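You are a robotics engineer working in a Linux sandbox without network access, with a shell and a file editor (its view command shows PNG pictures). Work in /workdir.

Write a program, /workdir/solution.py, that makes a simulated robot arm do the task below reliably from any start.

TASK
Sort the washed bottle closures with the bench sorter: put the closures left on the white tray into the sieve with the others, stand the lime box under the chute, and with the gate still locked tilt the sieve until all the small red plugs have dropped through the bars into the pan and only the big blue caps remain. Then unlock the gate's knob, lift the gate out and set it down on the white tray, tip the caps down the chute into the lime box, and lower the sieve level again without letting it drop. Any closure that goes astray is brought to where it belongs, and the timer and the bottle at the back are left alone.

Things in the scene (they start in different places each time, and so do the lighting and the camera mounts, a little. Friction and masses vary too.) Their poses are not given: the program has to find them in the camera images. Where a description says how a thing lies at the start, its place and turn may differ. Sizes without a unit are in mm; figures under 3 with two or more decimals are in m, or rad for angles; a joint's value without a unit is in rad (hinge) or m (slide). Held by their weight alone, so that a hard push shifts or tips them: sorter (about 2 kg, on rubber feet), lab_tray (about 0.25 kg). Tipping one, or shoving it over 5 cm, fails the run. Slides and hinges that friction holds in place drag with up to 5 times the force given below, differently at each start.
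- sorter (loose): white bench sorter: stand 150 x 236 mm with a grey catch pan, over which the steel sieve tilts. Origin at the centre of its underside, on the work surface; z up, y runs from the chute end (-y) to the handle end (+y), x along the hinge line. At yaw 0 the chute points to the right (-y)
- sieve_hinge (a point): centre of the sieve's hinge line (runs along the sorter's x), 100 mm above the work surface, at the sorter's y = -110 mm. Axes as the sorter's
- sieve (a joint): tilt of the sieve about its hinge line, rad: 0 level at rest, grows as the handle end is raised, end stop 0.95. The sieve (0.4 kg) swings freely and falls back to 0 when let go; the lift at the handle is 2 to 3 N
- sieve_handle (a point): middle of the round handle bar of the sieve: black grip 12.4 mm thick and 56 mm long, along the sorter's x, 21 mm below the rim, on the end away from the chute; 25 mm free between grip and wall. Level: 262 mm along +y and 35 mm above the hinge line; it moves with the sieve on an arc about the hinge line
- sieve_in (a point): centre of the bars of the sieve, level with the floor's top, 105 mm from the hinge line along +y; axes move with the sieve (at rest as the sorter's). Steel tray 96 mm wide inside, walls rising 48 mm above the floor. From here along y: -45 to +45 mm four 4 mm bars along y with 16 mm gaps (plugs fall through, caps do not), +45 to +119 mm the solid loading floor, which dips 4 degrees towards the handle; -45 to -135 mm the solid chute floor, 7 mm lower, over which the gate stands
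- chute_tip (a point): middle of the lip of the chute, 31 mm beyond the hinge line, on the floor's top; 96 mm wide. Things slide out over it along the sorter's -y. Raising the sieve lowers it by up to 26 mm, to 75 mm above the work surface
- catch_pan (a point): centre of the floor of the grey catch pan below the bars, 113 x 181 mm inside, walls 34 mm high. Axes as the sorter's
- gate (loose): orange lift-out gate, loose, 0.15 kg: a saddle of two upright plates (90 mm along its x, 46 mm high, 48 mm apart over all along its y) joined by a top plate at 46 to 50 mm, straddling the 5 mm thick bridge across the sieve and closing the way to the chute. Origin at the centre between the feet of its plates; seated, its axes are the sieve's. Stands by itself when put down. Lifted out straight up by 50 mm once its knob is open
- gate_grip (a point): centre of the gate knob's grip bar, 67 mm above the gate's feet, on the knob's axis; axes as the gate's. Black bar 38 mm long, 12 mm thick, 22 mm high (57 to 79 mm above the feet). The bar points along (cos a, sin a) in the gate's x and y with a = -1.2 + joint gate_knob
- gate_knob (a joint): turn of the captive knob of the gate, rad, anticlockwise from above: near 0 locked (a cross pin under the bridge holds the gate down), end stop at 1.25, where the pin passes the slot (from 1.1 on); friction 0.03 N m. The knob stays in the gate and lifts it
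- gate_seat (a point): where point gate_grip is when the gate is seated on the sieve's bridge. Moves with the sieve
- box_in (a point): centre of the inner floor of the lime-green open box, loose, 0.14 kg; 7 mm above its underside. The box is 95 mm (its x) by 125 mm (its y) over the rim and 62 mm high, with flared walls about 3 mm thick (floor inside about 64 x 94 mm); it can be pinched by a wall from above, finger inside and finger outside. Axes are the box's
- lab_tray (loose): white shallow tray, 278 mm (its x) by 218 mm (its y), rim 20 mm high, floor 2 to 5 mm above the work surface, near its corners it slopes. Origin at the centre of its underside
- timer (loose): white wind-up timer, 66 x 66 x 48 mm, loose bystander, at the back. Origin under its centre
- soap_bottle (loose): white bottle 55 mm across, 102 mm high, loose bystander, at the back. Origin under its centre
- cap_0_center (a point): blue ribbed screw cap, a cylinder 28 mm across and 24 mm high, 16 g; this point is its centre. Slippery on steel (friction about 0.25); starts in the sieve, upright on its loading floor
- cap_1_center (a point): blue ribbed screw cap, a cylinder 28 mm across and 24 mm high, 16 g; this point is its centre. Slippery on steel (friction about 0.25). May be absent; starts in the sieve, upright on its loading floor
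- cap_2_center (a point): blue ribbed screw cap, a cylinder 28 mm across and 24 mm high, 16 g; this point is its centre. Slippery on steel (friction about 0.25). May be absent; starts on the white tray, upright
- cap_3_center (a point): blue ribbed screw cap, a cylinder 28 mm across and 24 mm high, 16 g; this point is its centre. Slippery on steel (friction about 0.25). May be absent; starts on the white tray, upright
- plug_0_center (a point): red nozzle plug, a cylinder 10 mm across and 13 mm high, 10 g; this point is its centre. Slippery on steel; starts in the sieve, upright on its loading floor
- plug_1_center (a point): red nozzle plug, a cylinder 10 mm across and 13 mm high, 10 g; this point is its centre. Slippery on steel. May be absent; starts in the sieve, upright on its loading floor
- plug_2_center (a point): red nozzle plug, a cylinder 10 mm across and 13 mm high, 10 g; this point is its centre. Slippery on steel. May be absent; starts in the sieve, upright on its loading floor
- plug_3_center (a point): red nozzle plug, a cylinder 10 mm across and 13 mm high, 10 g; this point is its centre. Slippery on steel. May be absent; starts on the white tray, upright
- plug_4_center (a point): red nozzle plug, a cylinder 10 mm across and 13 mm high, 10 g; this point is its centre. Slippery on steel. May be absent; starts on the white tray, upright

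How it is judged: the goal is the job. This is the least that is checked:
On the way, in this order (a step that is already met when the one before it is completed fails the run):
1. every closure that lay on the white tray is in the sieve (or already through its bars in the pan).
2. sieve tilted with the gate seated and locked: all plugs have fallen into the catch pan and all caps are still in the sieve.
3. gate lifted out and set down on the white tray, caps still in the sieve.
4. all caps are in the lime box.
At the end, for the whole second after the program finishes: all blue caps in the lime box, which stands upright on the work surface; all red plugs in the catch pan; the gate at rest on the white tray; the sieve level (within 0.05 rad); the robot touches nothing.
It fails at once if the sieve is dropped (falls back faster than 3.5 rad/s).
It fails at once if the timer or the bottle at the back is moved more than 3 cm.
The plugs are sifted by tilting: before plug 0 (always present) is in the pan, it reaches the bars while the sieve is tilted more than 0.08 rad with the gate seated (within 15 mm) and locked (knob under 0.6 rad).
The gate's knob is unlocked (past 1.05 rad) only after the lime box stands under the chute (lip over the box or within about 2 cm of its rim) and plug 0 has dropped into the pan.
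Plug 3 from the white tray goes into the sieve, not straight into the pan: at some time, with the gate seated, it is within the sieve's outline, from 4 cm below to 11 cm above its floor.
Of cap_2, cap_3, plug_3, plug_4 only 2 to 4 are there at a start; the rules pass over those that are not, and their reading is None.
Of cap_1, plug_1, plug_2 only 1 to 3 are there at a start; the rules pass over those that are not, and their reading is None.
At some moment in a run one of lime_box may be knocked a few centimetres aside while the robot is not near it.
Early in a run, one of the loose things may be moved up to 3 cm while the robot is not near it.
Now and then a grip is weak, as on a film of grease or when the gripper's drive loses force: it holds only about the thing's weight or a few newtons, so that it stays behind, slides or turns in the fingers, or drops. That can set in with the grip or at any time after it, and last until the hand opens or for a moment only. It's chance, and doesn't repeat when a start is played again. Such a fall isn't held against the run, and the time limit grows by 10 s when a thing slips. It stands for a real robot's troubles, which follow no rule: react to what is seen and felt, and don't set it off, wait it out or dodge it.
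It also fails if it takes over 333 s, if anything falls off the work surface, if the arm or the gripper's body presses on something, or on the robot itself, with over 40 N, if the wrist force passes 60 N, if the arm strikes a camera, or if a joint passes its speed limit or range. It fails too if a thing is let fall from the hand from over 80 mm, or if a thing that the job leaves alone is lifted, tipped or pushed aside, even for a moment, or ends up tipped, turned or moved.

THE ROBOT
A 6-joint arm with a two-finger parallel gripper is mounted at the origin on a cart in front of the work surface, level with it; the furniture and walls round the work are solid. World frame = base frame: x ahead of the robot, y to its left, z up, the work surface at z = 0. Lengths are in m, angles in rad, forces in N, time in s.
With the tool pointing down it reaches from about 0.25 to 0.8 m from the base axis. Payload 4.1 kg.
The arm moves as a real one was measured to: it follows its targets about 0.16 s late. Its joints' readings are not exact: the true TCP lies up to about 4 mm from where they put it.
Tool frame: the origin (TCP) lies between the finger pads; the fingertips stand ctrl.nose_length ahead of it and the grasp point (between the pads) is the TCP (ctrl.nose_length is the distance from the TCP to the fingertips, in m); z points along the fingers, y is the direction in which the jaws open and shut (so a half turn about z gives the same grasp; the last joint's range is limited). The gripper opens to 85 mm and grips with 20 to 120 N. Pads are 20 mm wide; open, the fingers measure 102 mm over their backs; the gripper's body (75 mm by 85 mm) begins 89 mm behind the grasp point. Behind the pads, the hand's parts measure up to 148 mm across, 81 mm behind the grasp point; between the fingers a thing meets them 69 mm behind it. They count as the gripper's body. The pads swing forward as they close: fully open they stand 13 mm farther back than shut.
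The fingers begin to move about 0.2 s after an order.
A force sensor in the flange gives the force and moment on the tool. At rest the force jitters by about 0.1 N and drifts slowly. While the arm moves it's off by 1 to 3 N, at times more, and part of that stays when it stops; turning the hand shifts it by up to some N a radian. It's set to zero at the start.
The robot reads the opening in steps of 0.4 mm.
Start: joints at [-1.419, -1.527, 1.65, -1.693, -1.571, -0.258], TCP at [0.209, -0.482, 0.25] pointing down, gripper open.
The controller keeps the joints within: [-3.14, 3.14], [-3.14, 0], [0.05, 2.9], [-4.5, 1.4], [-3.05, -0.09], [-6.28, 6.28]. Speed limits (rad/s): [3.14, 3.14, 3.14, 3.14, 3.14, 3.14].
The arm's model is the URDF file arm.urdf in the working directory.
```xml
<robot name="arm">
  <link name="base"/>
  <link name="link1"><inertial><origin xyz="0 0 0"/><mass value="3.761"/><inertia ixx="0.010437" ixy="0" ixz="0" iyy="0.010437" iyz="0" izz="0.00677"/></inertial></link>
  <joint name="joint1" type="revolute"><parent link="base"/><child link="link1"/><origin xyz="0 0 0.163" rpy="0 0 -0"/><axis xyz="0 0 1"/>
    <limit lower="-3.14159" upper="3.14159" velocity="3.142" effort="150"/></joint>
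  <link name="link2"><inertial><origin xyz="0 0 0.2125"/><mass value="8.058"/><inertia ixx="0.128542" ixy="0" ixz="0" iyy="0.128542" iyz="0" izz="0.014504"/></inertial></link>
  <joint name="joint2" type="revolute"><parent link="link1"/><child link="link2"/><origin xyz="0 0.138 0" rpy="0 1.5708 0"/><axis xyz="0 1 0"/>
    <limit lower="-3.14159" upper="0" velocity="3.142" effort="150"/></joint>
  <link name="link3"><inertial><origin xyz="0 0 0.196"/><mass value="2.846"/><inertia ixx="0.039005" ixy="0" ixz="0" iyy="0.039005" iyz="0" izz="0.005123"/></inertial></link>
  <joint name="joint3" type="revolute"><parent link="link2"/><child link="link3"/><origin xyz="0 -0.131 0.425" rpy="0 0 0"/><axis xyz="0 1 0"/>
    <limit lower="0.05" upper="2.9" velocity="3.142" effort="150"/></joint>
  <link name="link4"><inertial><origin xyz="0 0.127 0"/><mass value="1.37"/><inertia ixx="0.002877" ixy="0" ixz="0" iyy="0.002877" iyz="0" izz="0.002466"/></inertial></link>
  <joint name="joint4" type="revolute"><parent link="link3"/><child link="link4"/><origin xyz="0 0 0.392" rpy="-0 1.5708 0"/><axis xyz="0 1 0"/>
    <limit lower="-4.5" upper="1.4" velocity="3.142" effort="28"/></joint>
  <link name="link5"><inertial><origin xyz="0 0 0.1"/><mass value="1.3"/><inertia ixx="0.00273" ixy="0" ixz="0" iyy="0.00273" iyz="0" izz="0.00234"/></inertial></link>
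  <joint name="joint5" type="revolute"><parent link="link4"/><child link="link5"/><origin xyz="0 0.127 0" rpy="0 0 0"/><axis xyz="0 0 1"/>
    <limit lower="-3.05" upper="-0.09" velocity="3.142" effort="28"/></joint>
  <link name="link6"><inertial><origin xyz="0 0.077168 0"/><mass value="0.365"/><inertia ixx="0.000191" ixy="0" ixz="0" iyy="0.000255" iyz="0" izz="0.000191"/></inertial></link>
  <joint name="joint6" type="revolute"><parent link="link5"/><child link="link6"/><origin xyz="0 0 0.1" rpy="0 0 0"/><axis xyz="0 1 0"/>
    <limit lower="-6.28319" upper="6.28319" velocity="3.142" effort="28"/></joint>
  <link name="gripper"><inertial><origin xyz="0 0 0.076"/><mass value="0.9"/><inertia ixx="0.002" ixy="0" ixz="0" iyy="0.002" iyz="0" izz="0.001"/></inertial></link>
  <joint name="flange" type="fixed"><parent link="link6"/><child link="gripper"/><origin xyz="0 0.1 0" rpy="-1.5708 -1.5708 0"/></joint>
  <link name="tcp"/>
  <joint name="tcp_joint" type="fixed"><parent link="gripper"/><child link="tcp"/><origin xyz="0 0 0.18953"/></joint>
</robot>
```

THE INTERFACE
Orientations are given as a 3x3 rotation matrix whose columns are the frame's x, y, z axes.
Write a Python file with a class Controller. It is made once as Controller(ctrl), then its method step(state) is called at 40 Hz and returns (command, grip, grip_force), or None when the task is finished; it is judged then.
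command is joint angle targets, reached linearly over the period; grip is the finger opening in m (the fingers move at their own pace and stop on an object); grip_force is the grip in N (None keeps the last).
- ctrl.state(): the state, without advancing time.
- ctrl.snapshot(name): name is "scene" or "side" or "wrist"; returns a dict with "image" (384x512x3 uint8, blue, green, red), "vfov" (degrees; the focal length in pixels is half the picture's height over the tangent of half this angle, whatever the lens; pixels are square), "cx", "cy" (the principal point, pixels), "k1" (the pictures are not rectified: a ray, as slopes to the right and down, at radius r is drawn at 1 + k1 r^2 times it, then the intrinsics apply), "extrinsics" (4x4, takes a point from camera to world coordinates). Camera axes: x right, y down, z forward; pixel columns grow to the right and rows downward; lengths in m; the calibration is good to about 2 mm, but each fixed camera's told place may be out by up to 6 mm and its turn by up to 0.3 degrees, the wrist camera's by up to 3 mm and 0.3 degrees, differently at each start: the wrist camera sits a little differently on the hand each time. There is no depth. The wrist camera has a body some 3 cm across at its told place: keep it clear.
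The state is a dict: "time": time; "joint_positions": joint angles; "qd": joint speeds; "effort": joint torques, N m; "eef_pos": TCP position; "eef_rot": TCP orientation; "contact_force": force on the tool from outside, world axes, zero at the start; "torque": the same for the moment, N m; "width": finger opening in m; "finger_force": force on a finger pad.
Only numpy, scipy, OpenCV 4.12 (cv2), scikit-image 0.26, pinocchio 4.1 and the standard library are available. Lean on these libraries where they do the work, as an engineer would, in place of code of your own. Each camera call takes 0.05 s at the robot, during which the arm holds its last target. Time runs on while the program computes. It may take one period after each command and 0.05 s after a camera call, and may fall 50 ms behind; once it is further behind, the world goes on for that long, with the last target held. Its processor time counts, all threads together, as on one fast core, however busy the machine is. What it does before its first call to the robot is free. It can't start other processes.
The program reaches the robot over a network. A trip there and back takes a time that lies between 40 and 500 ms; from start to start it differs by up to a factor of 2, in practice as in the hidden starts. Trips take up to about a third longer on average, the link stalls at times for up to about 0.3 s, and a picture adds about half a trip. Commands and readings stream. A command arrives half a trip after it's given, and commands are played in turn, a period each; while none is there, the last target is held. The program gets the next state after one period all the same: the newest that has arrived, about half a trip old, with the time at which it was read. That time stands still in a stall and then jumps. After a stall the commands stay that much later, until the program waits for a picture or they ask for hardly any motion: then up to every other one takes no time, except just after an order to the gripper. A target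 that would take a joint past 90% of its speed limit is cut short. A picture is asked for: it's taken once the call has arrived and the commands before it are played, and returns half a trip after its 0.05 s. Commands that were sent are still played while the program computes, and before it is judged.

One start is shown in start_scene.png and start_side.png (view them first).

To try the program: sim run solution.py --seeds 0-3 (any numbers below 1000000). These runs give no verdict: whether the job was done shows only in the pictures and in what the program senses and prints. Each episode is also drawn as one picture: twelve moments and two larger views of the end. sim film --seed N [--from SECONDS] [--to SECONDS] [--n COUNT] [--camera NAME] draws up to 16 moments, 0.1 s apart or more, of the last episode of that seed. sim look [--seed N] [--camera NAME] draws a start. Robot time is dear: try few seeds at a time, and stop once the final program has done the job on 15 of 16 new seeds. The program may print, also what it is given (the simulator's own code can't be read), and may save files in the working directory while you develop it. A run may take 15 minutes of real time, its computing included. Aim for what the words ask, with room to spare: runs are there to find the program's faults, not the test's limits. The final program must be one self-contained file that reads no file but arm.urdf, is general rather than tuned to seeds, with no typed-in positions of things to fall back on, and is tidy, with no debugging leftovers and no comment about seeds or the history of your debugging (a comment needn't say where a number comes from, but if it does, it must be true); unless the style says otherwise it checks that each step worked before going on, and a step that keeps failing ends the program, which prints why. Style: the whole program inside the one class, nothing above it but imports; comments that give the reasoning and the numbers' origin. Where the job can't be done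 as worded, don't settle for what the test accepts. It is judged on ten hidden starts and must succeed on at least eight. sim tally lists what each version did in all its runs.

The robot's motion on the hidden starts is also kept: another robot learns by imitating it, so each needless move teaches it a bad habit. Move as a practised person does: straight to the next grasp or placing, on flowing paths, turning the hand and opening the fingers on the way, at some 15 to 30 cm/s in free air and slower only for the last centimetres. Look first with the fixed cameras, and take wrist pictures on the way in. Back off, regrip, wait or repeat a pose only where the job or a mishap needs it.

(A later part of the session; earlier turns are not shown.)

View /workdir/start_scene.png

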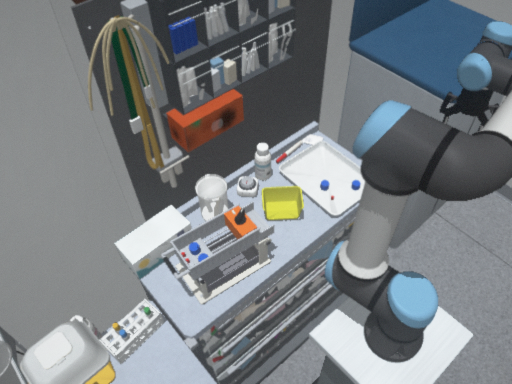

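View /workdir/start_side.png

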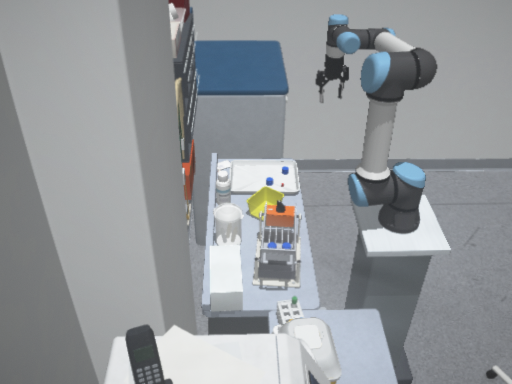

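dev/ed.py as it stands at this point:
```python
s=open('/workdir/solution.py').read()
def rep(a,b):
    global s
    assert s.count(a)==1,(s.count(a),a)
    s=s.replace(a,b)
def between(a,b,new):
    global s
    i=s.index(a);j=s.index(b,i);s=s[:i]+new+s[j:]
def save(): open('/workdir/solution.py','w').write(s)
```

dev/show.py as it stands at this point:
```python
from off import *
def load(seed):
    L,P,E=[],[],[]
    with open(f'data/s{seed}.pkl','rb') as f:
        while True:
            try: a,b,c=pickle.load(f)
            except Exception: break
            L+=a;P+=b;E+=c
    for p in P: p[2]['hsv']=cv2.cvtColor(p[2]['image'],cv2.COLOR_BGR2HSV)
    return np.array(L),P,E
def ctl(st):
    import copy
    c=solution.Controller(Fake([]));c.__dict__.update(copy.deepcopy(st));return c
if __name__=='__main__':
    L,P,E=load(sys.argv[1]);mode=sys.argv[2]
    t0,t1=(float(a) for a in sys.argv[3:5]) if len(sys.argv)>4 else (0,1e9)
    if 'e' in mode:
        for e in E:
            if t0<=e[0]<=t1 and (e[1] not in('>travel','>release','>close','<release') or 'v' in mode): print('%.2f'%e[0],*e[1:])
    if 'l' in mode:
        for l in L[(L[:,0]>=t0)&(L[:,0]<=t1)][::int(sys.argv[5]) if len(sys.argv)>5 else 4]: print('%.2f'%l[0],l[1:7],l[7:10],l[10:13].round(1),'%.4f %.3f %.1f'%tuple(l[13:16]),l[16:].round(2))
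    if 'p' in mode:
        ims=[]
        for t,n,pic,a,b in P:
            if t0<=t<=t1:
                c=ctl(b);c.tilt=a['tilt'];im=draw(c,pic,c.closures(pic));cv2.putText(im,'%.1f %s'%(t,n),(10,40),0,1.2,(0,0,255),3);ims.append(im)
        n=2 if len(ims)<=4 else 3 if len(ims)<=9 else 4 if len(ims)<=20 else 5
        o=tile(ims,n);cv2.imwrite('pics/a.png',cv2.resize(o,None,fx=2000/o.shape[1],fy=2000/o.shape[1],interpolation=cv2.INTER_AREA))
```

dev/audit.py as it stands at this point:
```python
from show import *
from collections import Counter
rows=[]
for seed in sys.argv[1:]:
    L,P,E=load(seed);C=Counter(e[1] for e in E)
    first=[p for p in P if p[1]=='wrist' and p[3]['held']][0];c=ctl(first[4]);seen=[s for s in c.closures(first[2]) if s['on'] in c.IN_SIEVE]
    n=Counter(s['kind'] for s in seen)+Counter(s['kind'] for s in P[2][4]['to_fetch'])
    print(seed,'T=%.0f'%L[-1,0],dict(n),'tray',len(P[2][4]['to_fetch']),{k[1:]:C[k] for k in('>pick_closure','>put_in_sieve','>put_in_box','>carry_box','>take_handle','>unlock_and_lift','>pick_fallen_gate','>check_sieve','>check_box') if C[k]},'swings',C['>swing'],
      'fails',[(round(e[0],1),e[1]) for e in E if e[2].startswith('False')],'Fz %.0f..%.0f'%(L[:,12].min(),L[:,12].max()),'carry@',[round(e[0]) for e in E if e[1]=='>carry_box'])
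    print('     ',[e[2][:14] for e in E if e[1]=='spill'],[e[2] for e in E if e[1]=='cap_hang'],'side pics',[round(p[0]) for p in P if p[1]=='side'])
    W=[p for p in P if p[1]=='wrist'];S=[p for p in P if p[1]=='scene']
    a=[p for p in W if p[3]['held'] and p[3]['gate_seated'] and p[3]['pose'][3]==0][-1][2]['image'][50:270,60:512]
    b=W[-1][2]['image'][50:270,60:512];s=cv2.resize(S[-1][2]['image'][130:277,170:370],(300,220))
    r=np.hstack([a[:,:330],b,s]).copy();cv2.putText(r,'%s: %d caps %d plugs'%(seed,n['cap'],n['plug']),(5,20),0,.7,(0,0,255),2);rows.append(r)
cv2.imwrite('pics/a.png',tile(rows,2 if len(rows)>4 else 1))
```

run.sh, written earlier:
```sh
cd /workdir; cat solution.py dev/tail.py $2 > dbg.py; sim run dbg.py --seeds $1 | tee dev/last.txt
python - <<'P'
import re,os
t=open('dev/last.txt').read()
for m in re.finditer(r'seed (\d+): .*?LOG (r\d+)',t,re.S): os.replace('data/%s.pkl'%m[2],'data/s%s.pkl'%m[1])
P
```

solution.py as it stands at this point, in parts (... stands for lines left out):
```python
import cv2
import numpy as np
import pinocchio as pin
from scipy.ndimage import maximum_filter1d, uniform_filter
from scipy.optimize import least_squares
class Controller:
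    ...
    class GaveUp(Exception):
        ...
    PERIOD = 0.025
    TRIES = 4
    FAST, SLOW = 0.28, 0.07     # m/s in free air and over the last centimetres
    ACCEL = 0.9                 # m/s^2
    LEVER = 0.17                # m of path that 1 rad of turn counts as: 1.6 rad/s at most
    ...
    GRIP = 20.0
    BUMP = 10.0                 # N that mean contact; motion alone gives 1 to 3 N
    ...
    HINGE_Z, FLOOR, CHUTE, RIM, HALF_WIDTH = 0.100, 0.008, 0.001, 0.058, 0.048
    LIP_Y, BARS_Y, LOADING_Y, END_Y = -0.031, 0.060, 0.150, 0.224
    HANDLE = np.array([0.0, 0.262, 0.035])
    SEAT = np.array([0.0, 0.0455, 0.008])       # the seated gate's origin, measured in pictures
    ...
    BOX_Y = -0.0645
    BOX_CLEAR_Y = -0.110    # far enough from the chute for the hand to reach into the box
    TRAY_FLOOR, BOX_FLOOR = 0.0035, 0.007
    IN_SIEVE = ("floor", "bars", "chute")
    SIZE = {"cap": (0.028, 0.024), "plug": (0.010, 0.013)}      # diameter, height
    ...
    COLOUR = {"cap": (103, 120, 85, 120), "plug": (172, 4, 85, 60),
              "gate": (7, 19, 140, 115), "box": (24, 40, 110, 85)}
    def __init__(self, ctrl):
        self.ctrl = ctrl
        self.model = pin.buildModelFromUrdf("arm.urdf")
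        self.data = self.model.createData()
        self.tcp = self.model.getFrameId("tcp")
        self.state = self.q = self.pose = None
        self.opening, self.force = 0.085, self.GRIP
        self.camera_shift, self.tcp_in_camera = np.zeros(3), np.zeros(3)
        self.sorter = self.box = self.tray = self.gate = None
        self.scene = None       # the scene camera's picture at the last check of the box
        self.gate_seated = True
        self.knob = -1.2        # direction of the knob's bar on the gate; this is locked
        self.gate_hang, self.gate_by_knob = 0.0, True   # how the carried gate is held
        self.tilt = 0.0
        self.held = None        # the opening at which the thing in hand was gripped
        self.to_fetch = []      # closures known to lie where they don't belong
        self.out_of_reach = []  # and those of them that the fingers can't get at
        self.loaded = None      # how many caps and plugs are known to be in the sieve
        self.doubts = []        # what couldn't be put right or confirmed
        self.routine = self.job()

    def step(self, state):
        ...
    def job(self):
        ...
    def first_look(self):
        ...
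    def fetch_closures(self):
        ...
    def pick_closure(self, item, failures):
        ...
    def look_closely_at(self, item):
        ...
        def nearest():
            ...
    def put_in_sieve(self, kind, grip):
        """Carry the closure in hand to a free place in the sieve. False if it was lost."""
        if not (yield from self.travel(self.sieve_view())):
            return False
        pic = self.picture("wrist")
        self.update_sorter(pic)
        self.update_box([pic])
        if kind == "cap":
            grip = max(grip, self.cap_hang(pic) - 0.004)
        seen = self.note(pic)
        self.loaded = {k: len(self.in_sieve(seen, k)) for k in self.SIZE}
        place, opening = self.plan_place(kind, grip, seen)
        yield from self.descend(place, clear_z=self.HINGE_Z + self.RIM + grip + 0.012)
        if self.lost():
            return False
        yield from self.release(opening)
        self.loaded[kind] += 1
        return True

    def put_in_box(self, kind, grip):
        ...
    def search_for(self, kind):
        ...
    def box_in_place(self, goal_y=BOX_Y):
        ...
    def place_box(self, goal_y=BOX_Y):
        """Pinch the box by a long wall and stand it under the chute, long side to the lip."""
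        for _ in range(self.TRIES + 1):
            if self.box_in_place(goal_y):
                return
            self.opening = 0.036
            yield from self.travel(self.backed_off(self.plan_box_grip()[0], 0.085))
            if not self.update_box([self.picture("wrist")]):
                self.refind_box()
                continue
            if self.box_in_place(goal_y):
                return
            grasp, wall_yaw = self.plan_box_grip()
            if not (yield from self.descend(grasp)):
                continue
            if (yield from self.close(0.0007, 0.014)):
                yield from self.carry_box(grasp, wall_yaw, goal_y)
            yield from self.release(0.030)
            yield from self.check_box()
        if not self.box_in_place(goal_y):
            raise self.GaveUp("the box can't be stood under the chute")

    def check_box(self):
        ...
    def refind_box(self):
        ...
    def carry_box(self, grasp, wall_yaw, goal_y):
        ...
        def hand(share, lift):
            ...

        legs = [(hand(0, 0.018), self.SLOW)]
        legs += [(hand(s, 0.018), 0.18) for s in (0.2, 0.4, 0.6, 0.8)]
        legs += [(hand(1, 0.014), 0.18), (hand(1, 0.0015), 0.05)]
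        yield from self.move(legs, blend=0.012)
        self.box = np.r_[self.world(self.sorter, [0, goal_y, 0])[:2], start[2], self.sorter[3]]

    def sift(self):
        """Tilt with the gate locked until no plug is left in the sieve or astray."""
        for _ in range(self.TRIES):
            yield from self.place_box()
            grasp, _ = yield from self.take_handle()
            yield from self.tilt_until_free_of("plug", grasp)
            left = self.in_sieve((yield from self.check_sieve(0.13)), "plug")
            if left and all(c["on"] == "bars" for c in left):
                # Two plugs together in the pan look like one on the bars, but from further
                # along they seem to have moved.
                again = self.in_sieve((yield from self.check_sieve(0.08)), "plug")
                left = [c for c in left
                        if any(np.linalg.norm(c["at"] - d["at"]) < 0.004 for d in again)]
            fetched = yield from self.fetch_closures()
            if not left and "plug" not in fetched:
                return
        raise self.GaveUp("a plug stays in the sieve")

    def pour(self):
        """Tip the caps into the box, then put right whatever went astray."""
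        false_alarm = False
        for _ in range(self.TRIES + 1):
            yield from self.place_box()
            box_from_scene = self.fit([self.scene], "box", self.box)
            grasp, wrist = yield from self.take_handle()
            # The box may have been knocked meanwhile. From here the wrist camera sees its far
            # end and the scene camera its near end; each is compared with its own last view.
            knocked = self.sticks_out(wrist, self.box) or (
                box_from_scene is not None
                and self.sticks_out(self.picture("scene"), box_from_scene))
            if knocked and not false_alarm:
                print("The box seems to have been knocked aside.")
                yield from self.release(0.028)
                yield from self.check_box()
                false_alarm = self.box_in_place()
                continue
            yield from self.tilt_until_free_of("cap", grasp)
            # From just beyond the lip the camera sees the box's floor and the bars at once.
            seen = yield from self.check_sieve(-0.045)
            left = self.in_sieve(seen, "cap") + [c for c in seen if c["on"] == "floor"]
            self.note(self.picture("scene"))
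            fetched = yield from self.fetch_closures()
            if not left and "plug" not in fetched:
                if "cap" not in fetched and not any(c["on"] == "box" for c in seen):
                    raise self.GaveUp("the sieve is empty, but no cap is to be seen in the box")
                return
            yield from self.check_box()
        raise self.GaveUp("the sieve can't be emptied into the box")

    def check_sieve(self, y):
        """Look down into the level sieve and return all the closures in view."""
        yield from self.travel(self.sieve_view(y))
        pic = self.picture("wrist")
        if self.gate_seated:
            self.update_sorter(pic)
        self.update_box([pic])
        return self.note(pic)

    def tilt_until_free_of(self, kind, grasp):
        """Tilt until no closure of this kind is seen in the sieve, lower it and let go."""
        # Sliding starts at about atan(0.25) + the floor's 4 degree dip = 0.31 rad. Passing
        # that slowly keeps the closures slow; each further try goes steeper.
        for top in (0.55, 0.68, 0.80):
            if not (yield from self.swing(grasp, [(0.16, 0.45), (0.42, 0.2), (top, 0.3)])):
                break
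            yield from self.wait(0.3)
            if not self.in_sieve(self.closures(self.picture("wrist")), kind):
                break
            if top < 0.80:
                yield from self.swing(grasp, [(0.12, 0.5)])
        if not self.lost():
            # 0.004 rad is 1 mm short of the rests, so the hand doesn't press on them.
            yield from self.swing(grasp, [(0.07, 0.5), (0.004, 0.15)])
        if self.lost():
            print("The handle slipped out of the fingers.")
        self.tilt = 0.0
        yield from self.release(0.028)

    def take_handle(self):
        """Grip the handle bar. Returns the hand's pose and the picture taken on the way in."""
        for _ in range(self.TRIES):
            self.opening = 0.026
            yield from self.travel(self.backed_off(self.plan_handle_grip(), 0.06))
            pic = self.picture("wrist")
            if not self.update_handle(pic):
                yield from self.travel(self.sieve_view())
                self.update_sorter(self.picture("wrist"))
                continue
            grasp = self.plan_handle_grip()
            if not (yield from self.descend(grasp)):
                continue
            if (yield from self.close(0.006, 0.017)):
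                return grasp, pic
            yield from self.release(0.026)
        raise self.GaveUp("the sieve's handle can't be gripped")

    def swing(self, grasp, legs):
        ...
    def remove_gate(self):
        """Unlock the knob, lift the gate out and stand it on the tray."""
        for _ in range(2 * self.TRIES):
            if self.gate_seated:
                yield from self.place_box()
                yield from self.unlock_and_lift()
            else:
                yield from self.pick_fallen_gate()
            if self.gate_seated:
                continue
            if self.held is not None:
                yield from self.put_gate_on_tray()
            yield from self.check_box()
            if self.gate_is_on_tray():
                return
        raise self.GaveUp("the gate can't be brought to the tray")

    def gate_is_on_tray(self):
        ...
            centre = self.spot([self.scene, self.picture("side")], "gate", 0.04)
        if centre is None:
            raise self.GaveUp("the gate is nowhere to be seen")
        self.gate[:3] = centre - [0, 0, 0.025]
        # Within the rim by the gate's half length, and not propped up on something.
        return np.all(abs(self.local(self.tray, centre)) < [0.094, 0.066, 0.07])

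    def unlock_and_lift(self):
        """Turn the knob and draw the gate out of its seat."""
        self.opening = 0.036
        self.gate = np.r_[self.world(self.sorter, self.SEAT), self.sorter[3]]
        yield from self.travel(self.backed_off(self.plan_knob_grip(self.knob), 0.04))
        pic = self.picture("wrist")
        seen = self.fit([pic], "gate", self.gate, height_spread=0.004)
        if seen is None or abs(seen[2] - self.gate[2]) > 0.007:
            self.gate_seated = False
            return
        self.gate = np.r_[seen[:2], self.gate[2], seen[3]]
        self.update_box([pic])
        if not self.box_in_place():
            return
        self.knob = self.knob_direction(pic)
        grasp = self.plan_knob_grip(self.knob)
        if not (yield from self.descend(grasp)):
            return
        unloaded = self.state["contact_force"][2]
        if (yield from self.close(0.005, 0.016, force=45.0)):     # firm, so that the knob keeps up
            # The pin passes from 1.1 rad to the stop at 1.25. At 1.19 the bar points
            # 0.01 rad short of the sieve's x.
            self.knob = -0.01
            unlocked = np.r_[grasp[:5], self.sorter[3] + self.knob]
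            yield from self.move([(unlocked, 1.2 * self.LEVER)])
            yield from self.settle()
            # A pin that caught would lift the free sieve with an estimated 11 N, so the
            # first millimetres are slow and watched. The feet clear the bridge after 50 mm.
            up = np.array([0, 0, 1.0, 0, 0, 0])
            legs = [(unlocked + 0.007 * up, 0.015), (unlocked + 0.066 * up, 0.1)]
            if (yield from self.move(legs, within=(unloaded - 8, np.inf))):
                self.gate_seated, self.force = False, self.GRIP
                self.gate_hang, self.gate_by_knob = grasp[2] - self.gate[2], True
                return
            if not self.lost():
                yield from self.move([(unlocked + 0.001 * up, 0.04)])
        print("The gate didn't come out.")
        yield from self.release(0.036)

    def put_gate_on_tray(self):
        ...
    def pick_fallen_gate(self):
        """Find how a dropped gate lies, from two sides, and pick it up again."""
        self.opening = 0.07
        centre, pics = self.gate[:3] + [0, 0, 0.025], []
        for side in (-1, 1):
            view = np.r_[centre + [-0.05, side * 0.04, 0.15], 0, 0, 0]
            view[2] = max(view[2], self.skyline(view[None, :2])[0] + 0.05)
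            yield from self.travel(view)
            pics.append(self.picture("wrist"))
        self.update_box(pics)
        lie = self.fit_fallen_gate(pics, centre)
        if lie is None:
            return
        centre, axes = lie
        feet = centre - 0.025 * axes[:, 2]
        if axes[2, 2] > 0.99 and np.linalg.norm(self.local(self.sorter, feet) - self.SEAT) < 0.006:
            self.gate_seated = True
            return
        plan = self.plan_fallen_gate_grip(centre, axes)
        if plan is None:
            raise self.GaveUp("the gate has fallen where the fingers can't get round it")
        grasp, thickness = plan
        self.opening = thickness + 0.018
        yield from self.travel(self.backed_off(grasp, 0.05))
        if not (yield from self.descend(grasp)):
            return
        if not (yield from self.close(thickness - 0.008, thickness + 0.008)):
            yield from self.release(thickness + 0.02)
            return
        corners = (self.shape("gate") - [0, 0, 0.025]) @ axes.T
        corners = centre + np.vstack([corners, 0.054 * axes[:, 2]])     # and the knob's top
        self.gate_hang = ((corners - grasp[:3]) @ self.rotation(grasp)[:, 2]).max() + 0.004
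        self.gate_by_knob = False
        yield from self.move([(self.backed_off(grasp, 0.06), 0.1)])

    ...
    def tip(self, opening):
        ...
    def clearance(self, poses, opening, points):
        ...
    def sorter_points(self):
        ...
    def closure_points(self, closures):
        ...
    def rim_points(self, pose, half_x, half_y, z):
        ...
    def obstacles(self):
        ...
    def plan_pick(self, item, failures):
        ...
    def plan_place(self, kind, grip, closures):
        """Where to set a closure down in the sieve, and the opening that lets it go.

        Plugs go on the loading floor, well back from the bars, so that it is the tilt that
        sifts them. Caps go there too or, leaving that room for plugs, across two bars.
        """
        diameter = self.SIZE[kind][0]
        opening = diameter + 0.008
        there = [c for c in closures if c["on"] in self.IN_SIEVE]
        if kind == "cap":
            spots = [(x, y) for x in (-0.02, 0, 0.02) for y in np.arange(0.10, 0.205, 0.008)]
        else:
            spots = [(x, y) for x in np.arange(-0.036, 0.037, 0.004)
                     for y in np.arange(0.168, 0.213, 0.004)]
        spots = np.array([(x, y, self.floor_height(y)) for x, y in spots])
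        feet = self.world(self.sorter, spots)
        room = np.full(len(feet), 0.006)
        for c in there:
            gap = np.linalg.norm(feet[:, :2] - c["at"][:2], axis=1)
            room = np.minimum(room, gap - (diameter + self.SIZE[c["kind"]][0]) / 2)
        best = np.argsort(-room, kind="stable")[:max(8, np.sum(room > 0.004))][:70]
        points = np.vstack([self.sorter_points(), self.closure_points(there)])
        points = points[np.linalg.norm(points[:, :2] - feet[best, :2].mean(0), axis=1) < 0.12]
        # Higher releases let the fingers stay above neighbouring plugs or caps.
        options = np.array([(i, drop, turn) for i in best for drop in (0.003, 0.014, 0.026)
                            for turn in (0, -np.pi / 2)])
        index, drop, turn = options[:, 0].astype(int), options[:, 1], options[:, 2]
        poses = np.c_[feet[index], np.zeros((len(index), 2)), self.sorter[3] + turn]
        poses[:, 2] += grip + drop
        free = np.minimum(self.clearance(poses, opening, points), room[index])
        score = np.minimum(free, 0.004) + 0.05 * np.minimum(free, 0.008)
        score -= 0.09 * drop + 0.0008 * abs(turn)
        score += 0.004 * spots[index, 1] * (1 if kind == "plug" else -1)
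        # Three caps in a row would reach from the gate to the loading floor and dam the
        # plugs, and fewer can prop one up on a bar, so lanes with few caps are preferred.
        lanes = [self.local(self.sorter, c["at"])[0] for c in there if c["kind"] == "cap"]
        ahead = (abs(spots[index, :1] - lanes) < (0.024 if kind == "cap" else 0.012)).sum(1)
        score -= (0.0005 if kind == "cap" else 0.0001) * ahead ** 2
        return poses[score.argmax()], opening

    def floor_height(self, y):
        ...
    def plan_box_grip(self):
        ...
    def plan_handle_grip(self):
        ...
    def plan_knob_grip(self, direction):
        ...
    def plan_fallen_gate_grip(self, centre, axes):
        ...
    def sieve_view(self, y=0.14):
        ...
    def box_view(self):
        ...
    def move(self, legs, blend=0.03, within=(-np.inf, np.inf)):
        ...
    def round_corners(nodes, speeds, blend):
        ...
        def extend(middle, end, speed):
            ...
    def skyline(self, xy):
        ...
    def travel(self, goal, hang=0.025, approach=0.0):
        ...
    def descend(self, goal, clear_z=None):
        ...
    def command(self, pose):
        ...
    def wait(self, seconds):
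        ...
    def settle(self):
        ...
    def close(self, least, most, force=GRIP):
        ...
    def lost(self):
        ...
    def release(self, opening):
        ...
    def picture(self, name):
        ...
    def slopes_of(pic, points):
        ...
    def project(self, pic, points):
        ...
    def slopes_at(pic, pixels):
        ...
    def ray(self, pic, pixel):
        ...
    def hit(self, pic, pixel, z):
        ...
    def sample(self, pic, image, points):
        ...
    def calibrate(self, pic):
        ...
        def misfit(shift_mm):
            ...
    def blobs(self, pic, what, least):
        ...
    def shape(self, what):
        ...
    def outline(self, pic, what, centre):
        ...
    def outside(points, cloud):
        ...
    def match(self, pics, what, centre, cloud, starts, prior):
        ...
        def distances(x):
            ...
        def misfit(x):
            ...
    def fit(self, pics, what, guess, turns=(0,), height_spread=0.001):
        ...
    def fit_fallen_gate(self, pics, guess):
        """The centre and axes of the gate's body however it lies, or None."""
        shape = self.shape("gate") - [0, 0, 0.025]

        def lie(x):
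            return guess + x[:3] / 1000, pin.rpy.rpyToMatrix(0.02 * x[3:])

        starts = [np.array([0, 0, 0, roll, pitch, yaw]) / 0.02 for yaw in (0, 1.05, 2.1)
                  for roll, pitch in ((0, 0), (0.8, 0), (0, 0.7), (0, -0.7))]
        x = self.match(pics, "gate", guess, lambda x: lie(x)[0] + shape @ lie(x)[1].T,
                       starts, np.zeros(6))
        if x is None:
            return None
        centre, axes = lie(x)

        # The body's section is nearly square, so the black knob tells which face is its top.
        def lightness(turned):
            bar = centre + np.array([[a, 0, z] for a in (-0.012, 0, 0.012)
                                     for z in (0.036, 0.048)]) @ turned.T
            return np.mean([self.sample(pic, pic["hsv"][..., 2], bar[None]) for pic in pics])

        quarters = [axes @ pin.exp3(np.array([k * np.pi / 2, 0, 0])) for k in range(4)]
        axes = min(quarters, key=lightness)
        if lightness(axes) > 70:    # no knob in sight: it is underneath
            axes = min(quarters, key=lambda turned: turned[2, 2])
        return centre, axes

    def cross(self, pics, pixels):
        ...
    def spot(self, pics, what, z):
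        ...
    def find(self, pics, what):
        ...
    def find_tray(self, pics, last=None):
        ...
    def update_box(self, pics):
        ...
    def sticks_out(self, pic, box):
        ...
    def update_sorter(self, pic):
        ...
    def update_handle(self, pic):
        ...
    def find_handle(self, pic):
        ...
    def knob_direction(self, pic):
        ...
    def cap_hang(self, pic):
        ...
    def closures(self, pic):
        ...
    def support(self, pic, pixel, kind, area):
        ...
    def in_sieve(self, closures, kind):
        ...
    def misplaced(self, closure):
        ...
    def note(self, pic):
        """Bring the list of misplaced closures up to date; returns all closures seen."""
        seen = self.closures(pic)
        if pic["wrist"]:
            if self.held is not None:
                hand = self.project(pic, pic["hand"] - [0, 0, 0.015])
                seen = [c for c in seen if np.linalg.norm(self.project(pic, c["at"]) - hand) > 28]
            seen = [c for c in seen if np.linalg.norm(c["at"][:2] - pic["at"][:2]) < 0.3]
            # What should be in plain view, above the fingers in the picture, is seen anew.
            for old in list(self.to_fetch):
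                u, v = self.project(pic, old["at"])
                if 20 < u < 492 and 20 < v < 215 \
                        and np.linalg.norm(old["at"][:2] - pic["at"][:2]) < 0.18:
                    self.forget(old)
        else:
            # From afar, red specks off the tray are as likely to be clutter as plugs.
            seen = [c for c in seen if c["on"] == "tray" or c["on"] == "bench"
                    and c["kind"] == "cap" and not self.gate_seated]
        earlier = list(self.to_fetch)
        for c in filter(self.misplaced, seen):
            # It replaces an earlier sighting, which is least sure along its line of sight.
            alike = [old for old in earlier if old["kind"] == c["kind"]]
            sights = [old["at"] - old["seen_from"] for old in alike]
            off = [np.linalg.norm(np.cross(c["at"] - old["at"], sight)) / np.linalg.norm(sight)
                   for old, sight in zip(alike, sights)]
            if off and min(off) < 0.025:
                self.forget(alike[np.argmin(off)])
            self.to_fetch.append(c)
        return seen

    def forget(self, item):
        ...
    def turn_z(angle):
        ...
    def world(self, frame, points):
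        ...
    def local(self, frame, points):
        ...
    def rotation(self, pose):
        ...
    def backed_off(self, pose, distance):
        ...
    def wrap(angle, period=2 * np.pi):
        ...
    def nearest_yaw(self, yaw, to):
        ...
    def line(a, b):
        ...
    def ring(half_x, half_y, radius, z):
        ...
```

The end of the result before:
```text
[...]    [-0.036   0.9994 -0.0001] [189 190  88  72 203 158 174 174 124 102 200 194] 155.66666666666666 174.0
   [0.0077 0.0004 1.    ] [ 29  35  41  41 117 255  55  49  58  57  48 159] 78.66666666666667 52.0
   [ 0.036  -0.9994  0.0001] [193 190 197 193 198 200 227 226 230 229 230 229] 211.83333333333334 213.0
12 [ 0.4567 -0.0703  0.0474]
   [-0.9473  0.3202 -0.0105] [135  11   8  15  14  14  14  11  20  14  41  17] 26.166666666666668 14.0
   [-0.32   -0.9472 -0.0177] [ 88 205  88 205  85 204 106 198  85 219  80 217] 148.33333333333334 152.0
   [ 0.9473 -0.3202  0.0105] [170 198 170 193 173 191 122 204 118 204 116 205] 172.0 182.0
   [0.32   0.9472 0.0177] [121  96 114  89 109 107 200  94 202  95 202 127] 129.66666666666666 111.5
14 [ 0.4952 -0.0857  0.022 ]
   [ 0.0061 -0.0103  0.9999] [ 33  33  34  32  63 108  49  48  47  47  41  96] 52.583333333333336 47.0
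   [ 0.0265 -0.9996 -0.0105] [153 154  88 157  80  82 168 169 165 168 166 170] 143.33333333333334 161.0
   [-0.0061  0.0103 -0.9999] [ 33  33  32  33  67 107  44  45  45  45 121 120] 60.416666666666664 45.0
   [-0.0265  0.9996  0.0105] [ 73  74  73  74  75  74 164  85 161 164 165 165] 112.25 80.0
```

```bash
cd /workdir && cat > dev/e12.py <<'E'
from ed import *
rep('''        # The body's section is nearly square, so the black knob tells which face is its top.
''','''        # The body's section is nearly square, so the black knob tells which face is its top.
        # The median passes over the knob's white mark.
''')
rep('return np.mean([self.sample(pic, pic["hsv"][..., 2], bar[None]) for pic in pics])','return np.median([self.sample(pic, pic["hsv"][..., 2], bar[None]) for pic in pics])')
rep('''        axes = min(quarters, key=lightness)
        if lightness(axes) > 70:    # no knob in sight: it is underneath
            axes = min(quarters, key=lambda turned: turned[2, 2])
        return centre, axes
''','''        underneath, *in_sight = sorted(quarters, key=lambda turned: turned[2, 2])
        axes = min(in_sight, key=lightness)
        return centre, axes if lightness(axes) < 70 else underneath
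''')
rep('''            if self.gate_seated:
                continue
            if self.held is not None:
                yield from self.put_gate_on_tray()
''','''            if self.held is not None:
                yield from self.put_gate_on_tray()
            if self.gate_seated:
                continue
''')
rep('''        seen = self.fit([pic], "gate", self.gate, height_spread=0.004)
        if seen is None or abs(seen[2] - self.gate[2]) > 0.007:
            self.gate_seated = False
            return
        self.gate = np.r_[seen[:2], self.gate[2], seen[3]]
        self.update_box([pic])
        if not self.box_in_place():
            return
''','''        self.check_seat(pic)
        self.update_box([pic])
        if not (self.gate_seated and self.box_in_place()):
            return
''')
rep('''    def unlock_and_lift(self):''','''    def check_seat(self, pic):
        """Note whether the gate is in its seat and, if so, just where; it has some play."""
        seat = np.r_[self.world(self.sorter, self.SEAT), self.sorter[3]]
        seen = self.fit([pic], "gate", seat, height_spread=0.004)
        self.gate_seated = seen is not None and np.all(abs(seen - seat) < [0.02, 0.02, 0.007, 0.2])
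        if self.gate_seated:
            self.gate = np.r_[seen[:2], seat[2], seen[3]]

    def unlock_and_lift(self):''')
rep('''        if self.lost():
            print("The gate slipped out of the fingers.")
        yield from self.release(min(self.held + 0.024, 0.085))
''','''        slipped = self.lost()
        yield from self.release(min(self.held + 0.024, 0.085))
        if slipped:
            print("The gate slipped out of the fingers.")
            self.check_seat(self.picture("wrist"))      # it may have stayed behind
''')
rep('- self.SEAT) < 0.006:','- self.SEAT) < 0.01:')
save()
E
python dev/e12.py; bash dev/run.sh 105 dev/inj3.py | grep -v drawn; python dev/show.py 105 e 27 200 | cut -c1-130 | grep -v "<travel\|swing"; python dev/audit.py 105
```

View /workdir/pics/a.png

```text
seed 105: ran (73.48 s, 0.08 s of it while the program computed)
  peaks (forces smoothed over 0.04 s; joint_speed as a share of its limit): {'wrist_N': 9.67, 'joint_speed': 0.51}
  printed:
    LOG r120289
    loose at 31.9417
    The gate didn't come out.
    The box seems to have been knocked aside.
    Done: caps in the box, plugs in the pan, gate on the tray, sieve level.
1 run
27.50 <check_sieve [{'kind': 'cap', 'on': 'bars', 'at': array([0.4236, 0.1848, 0.12  ]), 'seen_from': array([0.4813, 0. w=0.0282
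27.50 <sift None w=0.0282
27.50 >remove_gate ()
27.50 >place_box ()
27.50 <place_box None w=0.0282
27.50 >unlock_and_lift ()
28.97 >descend (array([ 0.4455,  0.1473,  0.1867,  0.    ,  0.    , -1.0577]),)
30.08 <descend True w=0.0360
30.84 <close True w=0.0086
33.88 <unlock_and_lift None w=0.0070
33.88 >place_box ()
33.88 <place_box None w=0.0070
33.88 >unlock_and_lift ()
34.24 >descend (array([ 0.4458,  0.1476,  0.1867,  0.    ,  0.    , -0.0305]),)
35.06 <descend True w=0.0360
35.77 <close True w=0.0086
37.24 <unlock_and_lift None w=0.0086
37.24 >put_gate_on_tray ()
39.17 >descend (array([ 0.4736, -0.2872,  0.0856,  0.    ,  0.    , -0.05  ]),)
39.97 <descend True w=0.0086
40.43 <put_gate_on_tray None w=0.0133
40.43 >check_box ()
42.10 <check_box None w=0.0325
42.10 <remove_gate None w=0.0325
42.10 >pour ()
42.10 >place_box ()
42.10 <place_box None w=0.0325
42.10 >take_handle ()
44.58 >descend (array([ 0.4421,  0.3683,  0.1403, -0.5   ,  0.0014, -0.0029]),)
45.55 <descend True w=0.0258
46.20 <close True w=0.0102
46.20 <take_handle (array([ 0.4421,  0.3683,  0.1403, -0.5   ,  0.0014, -0.0029]), {'image': array([[[ 71,  73,  73],  w=0.0102
46.20 spill True 115 0.00048033799980359154
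46.20 spill False 80 0.029070120160804663
46.93 >check_box ()
48.88 <check_box None w=0.0282
48.88 >place_box ()
50.12 >descend (array([0.413 , 0.0161, 0.0545, 0.2199, 0.0064, 0.029 ]),)
51.20 <descend True w=0.0360
51.90 <close True w=0.0043
51.90 >carry_box (array([0.413 , 0.0161, 0.0545, 0.2199, 0.0064, 0.029 ]), np.float64(0.02896893921792465), -0.0645)
52.98 <carry_box None w=0.0043
53.43 >check_box ()
54.37 <check_box None w=0.0301
54.37 <place_box None w=0.0301
54.37 >take_handle ()
56.73 >descend (array([ 0.4421,  0.3678,  0.1403, -0.5   ,  0.0014, -0.0029]),)
57.65 <descend True w=0.0258
58.27 <close True w=0.0102
58.27 <take_handle (array([ 0.4421,  0.3678,  0.1403, -0.5   ,  0.0014, -0.0029]), {'image': array([[[ 71,  73,  74],  w=0.0102
58.27 spill True 109 -0.000941315541851624
58.27 spill False 75 -0.000539690720582177
63.44 >check_sieve (-0.045,)
65.29 <check_sieve [{'kind': 'cap', 'on': 'box', 'at': array([0.4449, 0.058 , 0.019 ]), 'seen_from': array([0.4795, 0.0 w=0.0282
65.29 >pick_closure ({'kind': 'cap', 'on': 'tray', 'at': array([ 0.3917, -0.237 ,  0.0155]), 'seen_from': array([-0.1203,  0.5437,
67.55 >descend (array([ 0.3895, -0.2287,  0.0281, -0.    ,  0.    ,  0.    ]), np.float64(0.06308934256055371))
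68.53 <descend True w=0.0481
69.22 <close True w=0.0262
69.22 <pick_closure 0.02458934256055363 w=0.0262
69.22 >put_in_box ('cap', np.float64(0.02458934256055363))
71.98 <put_in_box True w=0.0297
71.98 <pour None w=0.0297
105 T=72 {'cap': 1, 'plug': 4} tray 1 {'pick_closure': 2, 'put_in_sieve': 1, 'put_in_box': 1, 'carry_box': 2, 'take_handle': 3, 'unlock_and_lift': 2, 'check_sieve': 2, 'check_box': 4} swings 4 fails [(46.2, 'spill'), (58.3, 'spill')] Fz -7..10 carry@ [14, 52]
      ['True 115 0.000', 'False 80 0.029', 'True 109 -0.00', 'False 75 -0.00'] [] side pics [0]
```

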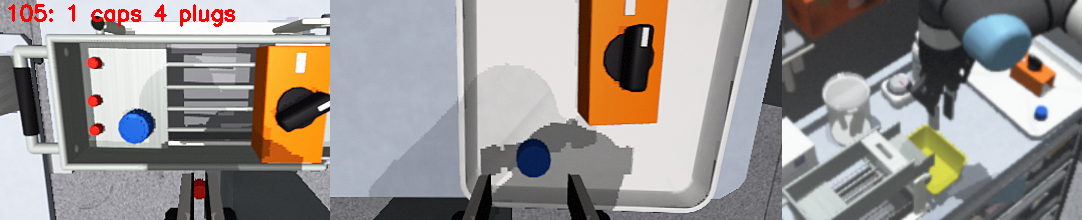

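```bash
cd /workdir && cat > dev/e13.py <<'E'
from ed import *
between('''            # From just beyond the lip the camera''','''            yield from self.check_box()
        raise self.GaveUp("the sieve can't be emptied''','''            for _ in range(self.TRIES):
                # From just beyond the lip the camera sees the box's floor and the bars at once.
                seen = yield from self.check_sieve(-0.045)
                self.note(self.picture("scene"))
                fetched = yield from self.fetch_closures()
                if fetched != {"cap"}:
                    break
            else:
                raise self.GaveUp("a cap doesn't stay in the box")
            left = self.in_sieve(seen, "cap") + [c for c in seen if c["on"] == "floor"]
            if not left and not fetched:
                if not any(c["on"] == "box" for c in seen):
                    raise self.GaveUp("the sieve is empty, but no cap is to be seen in the box")
                return
''')
save()
E
python dev/e13.py; awk 'length>100{print FILENAME": "FNR}' solution.py; sim film --seed 105 --from 70 --to 74 --n 6; python -m pyflakes solution.py 2>&1 | head; ls -t pics | head -3
```

```text
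picture: /workdir/pics/part_1_105.png
part_1_105.png
a.png
film_62_105.png
```

View /workdir/pics/part_1_105.png

```bash
cd /workdir && cp solution.py dev/v_final1.py && sim run solution.py --seeds 200-203
```

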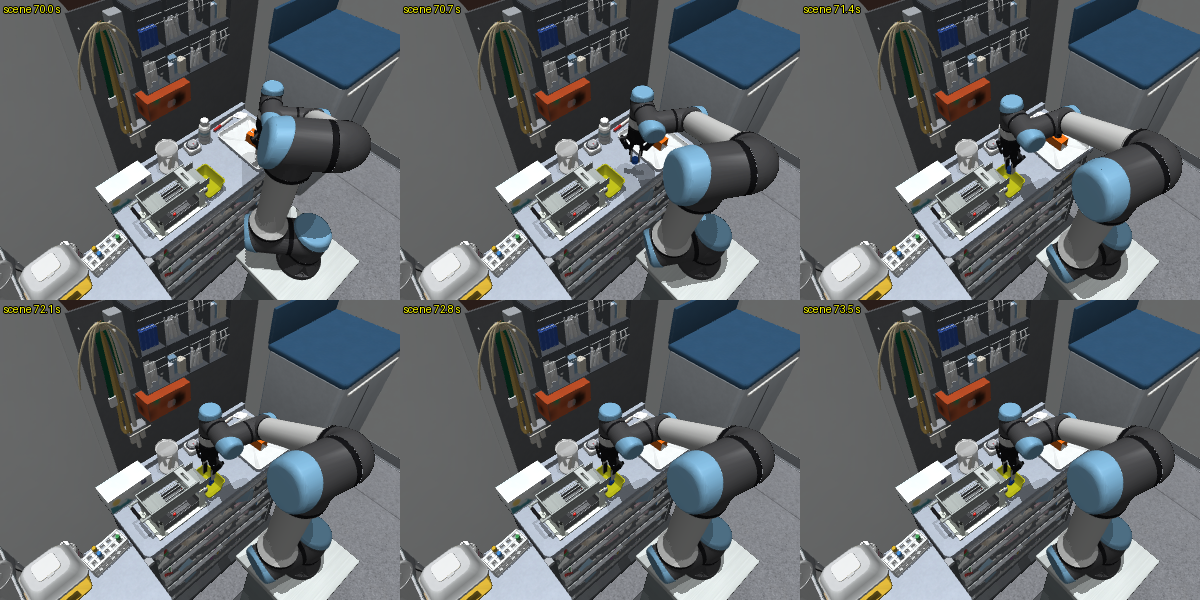

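```text
seed 200: ran (109.21 s, 0.12 s of it while the program computed)
  peaks (forces smoothed over 0.04 s; joint_speed as a share of its limit): {'wrist_N': 11.34, 'joint_speed': 0.35}
  printed:
    Giving up: a plug stays in the sieve
seed 201: ran (72.58 s, 0.07 s of it while the program computed)
  peaks (forces smoothed over 0.04 s; joint_speed as a share of its limit): {'wrist_N': 8.37, 'joint_speed': 0.54}
  printed:
    A plug slipped out of the fingers; looking for it.
    Done: caps in the box, plugs in the pan, gate on the tray, sieve level.
seed 202: ran (72.61 s, 0.09 s of it while the program computed)
  peaks (forces smoothed over 0.04 s; joint_speed as a share of its limit): {'wrist_N': 6.55, 'joint_speed': 0.39}
  printed:
    Done: caps in the box, plugs in the pan, gate on the tray, sieve level.
seed 203: ran (64.87 s, 0.12 s of it while the program computed)
  peaks (forces smoothed over 0.04 s; joint_speed as a share of its limit): {'wrist_N': 10.74, 'joint_speed': 0.54}
  printed:
    Done: caps in the box, plugs in the pan, gate on the tray, sieve level.
seed 200 drawn, picture: /workdir/pics/film_66_200.png
seed 201 drawn, picture: /workdir/pics/film_66_201.png
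seed 202 drawn, picture: /workdir/pics/film_66_202.png
seed 203 drawn, picture: /workdir/pics/film_66_203.png
4 run
```

```bash
cd /workdir && sim film --seed 200 --from 12 --to 48 --n 16 --camera wrist; sim film --seed 200 --from 108 --to 109 --n 1 --camera wrist; ls -t pics | head -3
```

```text
picture: /workdir/pics/part_2_200.png
picture: /workdir/pics/part_3_200.png
part_3_200.png
part_2_200.png
film_66_203.png
```

View /workdir/pics/part_2_200.png

View /workdir/pics/part_3_200.png

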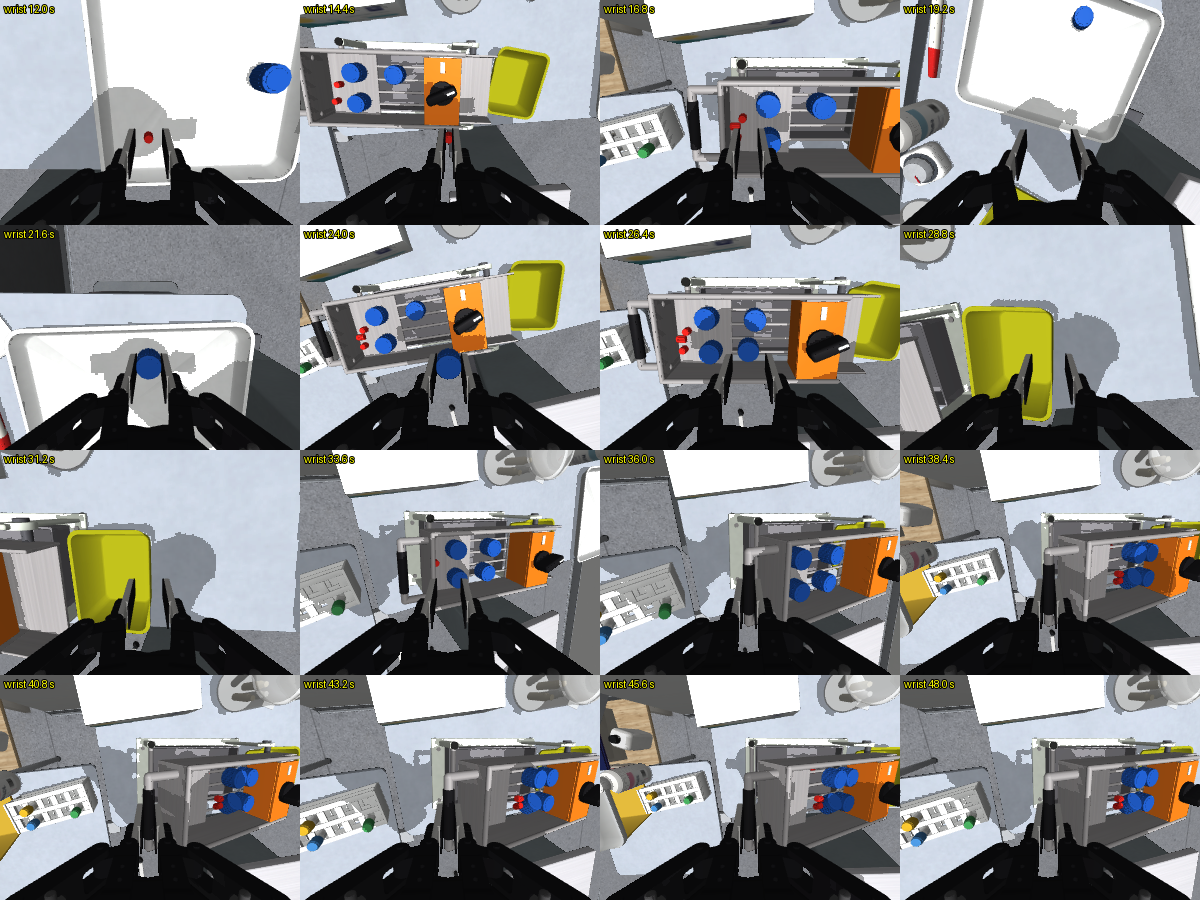

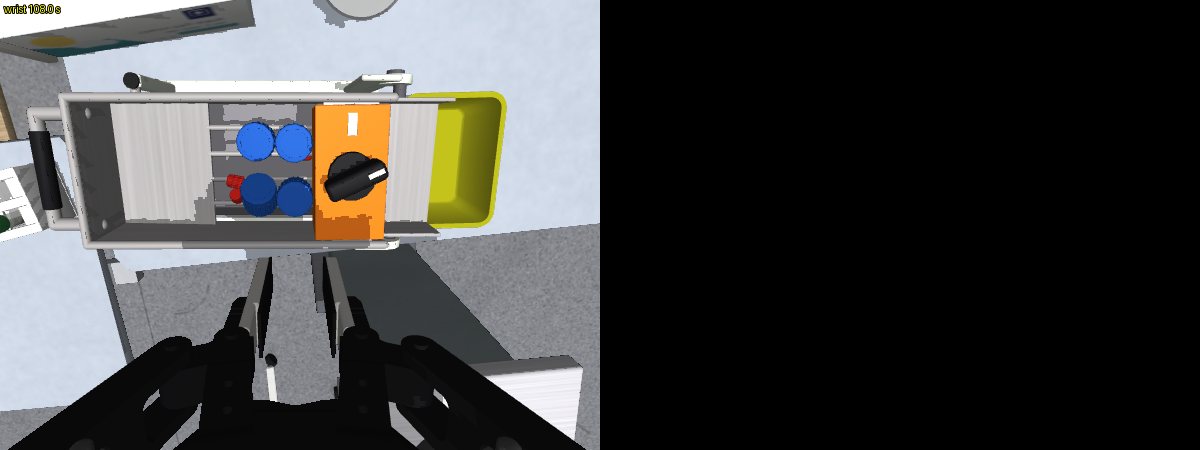

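```bash
cd /workdir && cat > dev/e14.py <<'E'
from ed import *
between('    def sift(self):','    def pour(self):','''    def sift(self):
        """Tilt with the gate locked until no plug is left in the sieve or astray."""
        was_empty = False
        for _ in range(self.TRIES + 1):
            yield from self.place_box()
            grasp, _ = yield from self.take_handle()
            ran_empty = yield from self.tilt_until_free_of("plug", grasp)
            seen = yield from self.check_sieve(0.13)
            left = self.in_sieve(seen, "plug")
            if left and all(c["on"] == "bars" for c in left):
                # Two plugs together in the pan look like one on the bars, but from further
                # along they seem to have moved.
                again = self.in_sieve((yield from self.check_sieve(0.08)), "plug")
                left = [c for c in left
                        if any(np.linalg.norm(c["at"] - d["at"]) < 0.004 for d in again)]
            if left:
                yield from self.nudge_plug(left[0], seen)
            fetched = yield from self.fetch_closures()
            # If the tilted and the level view disagree, one more tilt settles it.
            empty = not left and "plug" not in fetched
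            if empty and (ran_empty or was_empty):
                return
            was_empty = empty
        raise self.GaveUp("a plug stays in the sieve")

    def nudge_plug(self, plug, seen):
        """Push a plug that the tilt doesn't shift sideways with the shut fingertips.

        It sits on a bar behind a cap, propped up by it or wedged with a second plug. The
        tips, 17 mm thick and 4 mm above the bars, come down behind it, where there is
        room, and sweep across its rear half, which stands clear of the cap.
        """
        print("A plug is stuck in the sieve; pushing it aside.")
        x, y, _ = self.local(self.sorter, plug["at"])
        z = self.FLOOR + 0.004 + self.tip(0)
        # No further out than 31 mm, which keeps the fingers 3 mm from the walls.
        strokes = np.array([[np.r_[self.world(self.sorter, [np.clip(x + side * dx, -0.031, 0.031),
                                                            min(y + dy, 0.205), z]),
                                   0, 0, self.sorter[3]]
                             for dx, dy in ((0.024, 0.025), (0.024, 0.008), (-0.006, 0.008))]
                            for side in (-1, 1)])
        points = np.vstack([self.sorter_points(),
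                            self.closure_points([c for c in seen if c["on"] in self.IN_SIEVE])])
        free = np.array([self.clearance(stroke[:2], 0, points) for stroke in strokes])
        length = np.linalg.norm(strokes[:, 2] - strokes[:, 1], axis=1)
        best = np.argmax(np.minimum(free, 0.003).sum(1) + 0.1 * length)
        if free[best, 0] < 0:
            return
        self.opening = 0.0
        down, beside, across = strokes[best]
        if (yield from self.descend(down, clear_z=self.HINGE_Z + self.RIM + 0.035)):
            yield from self.move([(beside, self.SLOW), (across, 0.04)], blend=0.004)

''')
rep('''        """Tilt until no closure of this kind is seen in the sieve, lower it and let go."""
''','''        """Tilt until no closure of this kind is seen in the sieve, lower it and let go.
        Returns False if one was still seen at the steepest tilt."""
        free = False
''')
rep('''            if not self.in_sieve(self.closures(self.picture("wrist")), kind):
                break
''','''            free = not self.in_sieve(self.closures(self.picture("wrist")), kind)
            if free:
                break
''')
rep('''        self.tilt = 0.0
        yield from self.release(0.028)
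''','''        self.tilt = 0.0
        yield from self.release(0.028)
        return free
''')
rep('''        sifts them. Caps go there too or, leaving that room for plugs, across two bars.
''','''        sifts them, and in line with the gaps, which are 20 mm apart. Caps go there too or,
        leaving that room for plugs, across two bars.
''')
rep('''            spots = [(x, y) for x in np.arange(-0.036, 0.037, 0.004)
                     for y in np.arange(0.168, 0.213, 0.004)]''','''            spots = [(side * x, y) for side in (-1, 1) for x in (0.002, 0.018, 0.022, 0.035)
                     for y in np.arange(0.164, 0.213, 0.004)]''')
rep('''[:max(8, np.sum(room > 0.004))][:70]''','''[:max(8, np.sum(room > 0.004))]''')
save()
E
python dev/e14.py; cat > dev/pl.py <<'E'
from show import *
import importlib.util
sp=importlib.util.spec_from_file_location('old','dev/v_final1.py');old=importlib.util.module_from_spec(sp);sp.loader.exec_module(old)
for seed in list(range(0,20))+[102,105,110]:
    L,P,E=load(seed)
    for t,n,pic,a,b in P:
        if n=='wrist' and a['held'] and .005<a['held']<.017 and a['gate_seated'] and a['pose'][3]==0 and a['tilt']==0:
            c=ctl(b);c.held=a['held'];c.out_of_reach=[];seen=c.note(pic);there=[s for s in seen if s['on'] in c.IN_SIEVE];out=[]
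            for f in (old.Controller.plan_place,solution.Controller.plan_place):
                t0=time.process_time();pose,op=f(c,'plug',.0215,seen);t0=time.process_time()-t0
                l=c.local(c.sorter,pose[:3]);free=c.clearance(pose[None],op,np.vstack([c.sorter_points(),c.closure_points(there)]))[0]
                room=min([np.linalg.norm((s['at']-pose[:3])[:2])-.005-c.SIZE[s['kind']][0]/2 for s in there]+[.02])
                out.append('x%4.0f y%4.0f drop%3.0f free%4.1f room%5.1f %.2fs'%(l[0]*1e3,l[1]*1e3,(l[2]-.0215-c.floor_height(l[1]))*1e3,free*1e3,room*1e3,t0))
            print(seed,*out,[(s['kind'][0],*np.round(c.local(c.sorter,s['at'])[:2]*1e3).astype(int).tolist()) for s in there],sep=' | ')
E
python dev/pl.py
```

```text
Traceback (most recent call last):
  File "/workdir/dev/pl.py", line 8, in <module>
    c=ctl(b);c.held=a['held'];c.out_of_reach=[];seen=c.note(pic);there=[s for s in seen if s['on'] in c.IN_SIEVE];out=[]
                                                     ~~~~~~^^^^^
  File "/workdir/solution.py", line 1438, in note
    hand = self.project(pic, pic["hand"] - [0, 0, 0.015])
                             ~~~^^^^^^^^
KeyError: 'hand'
```

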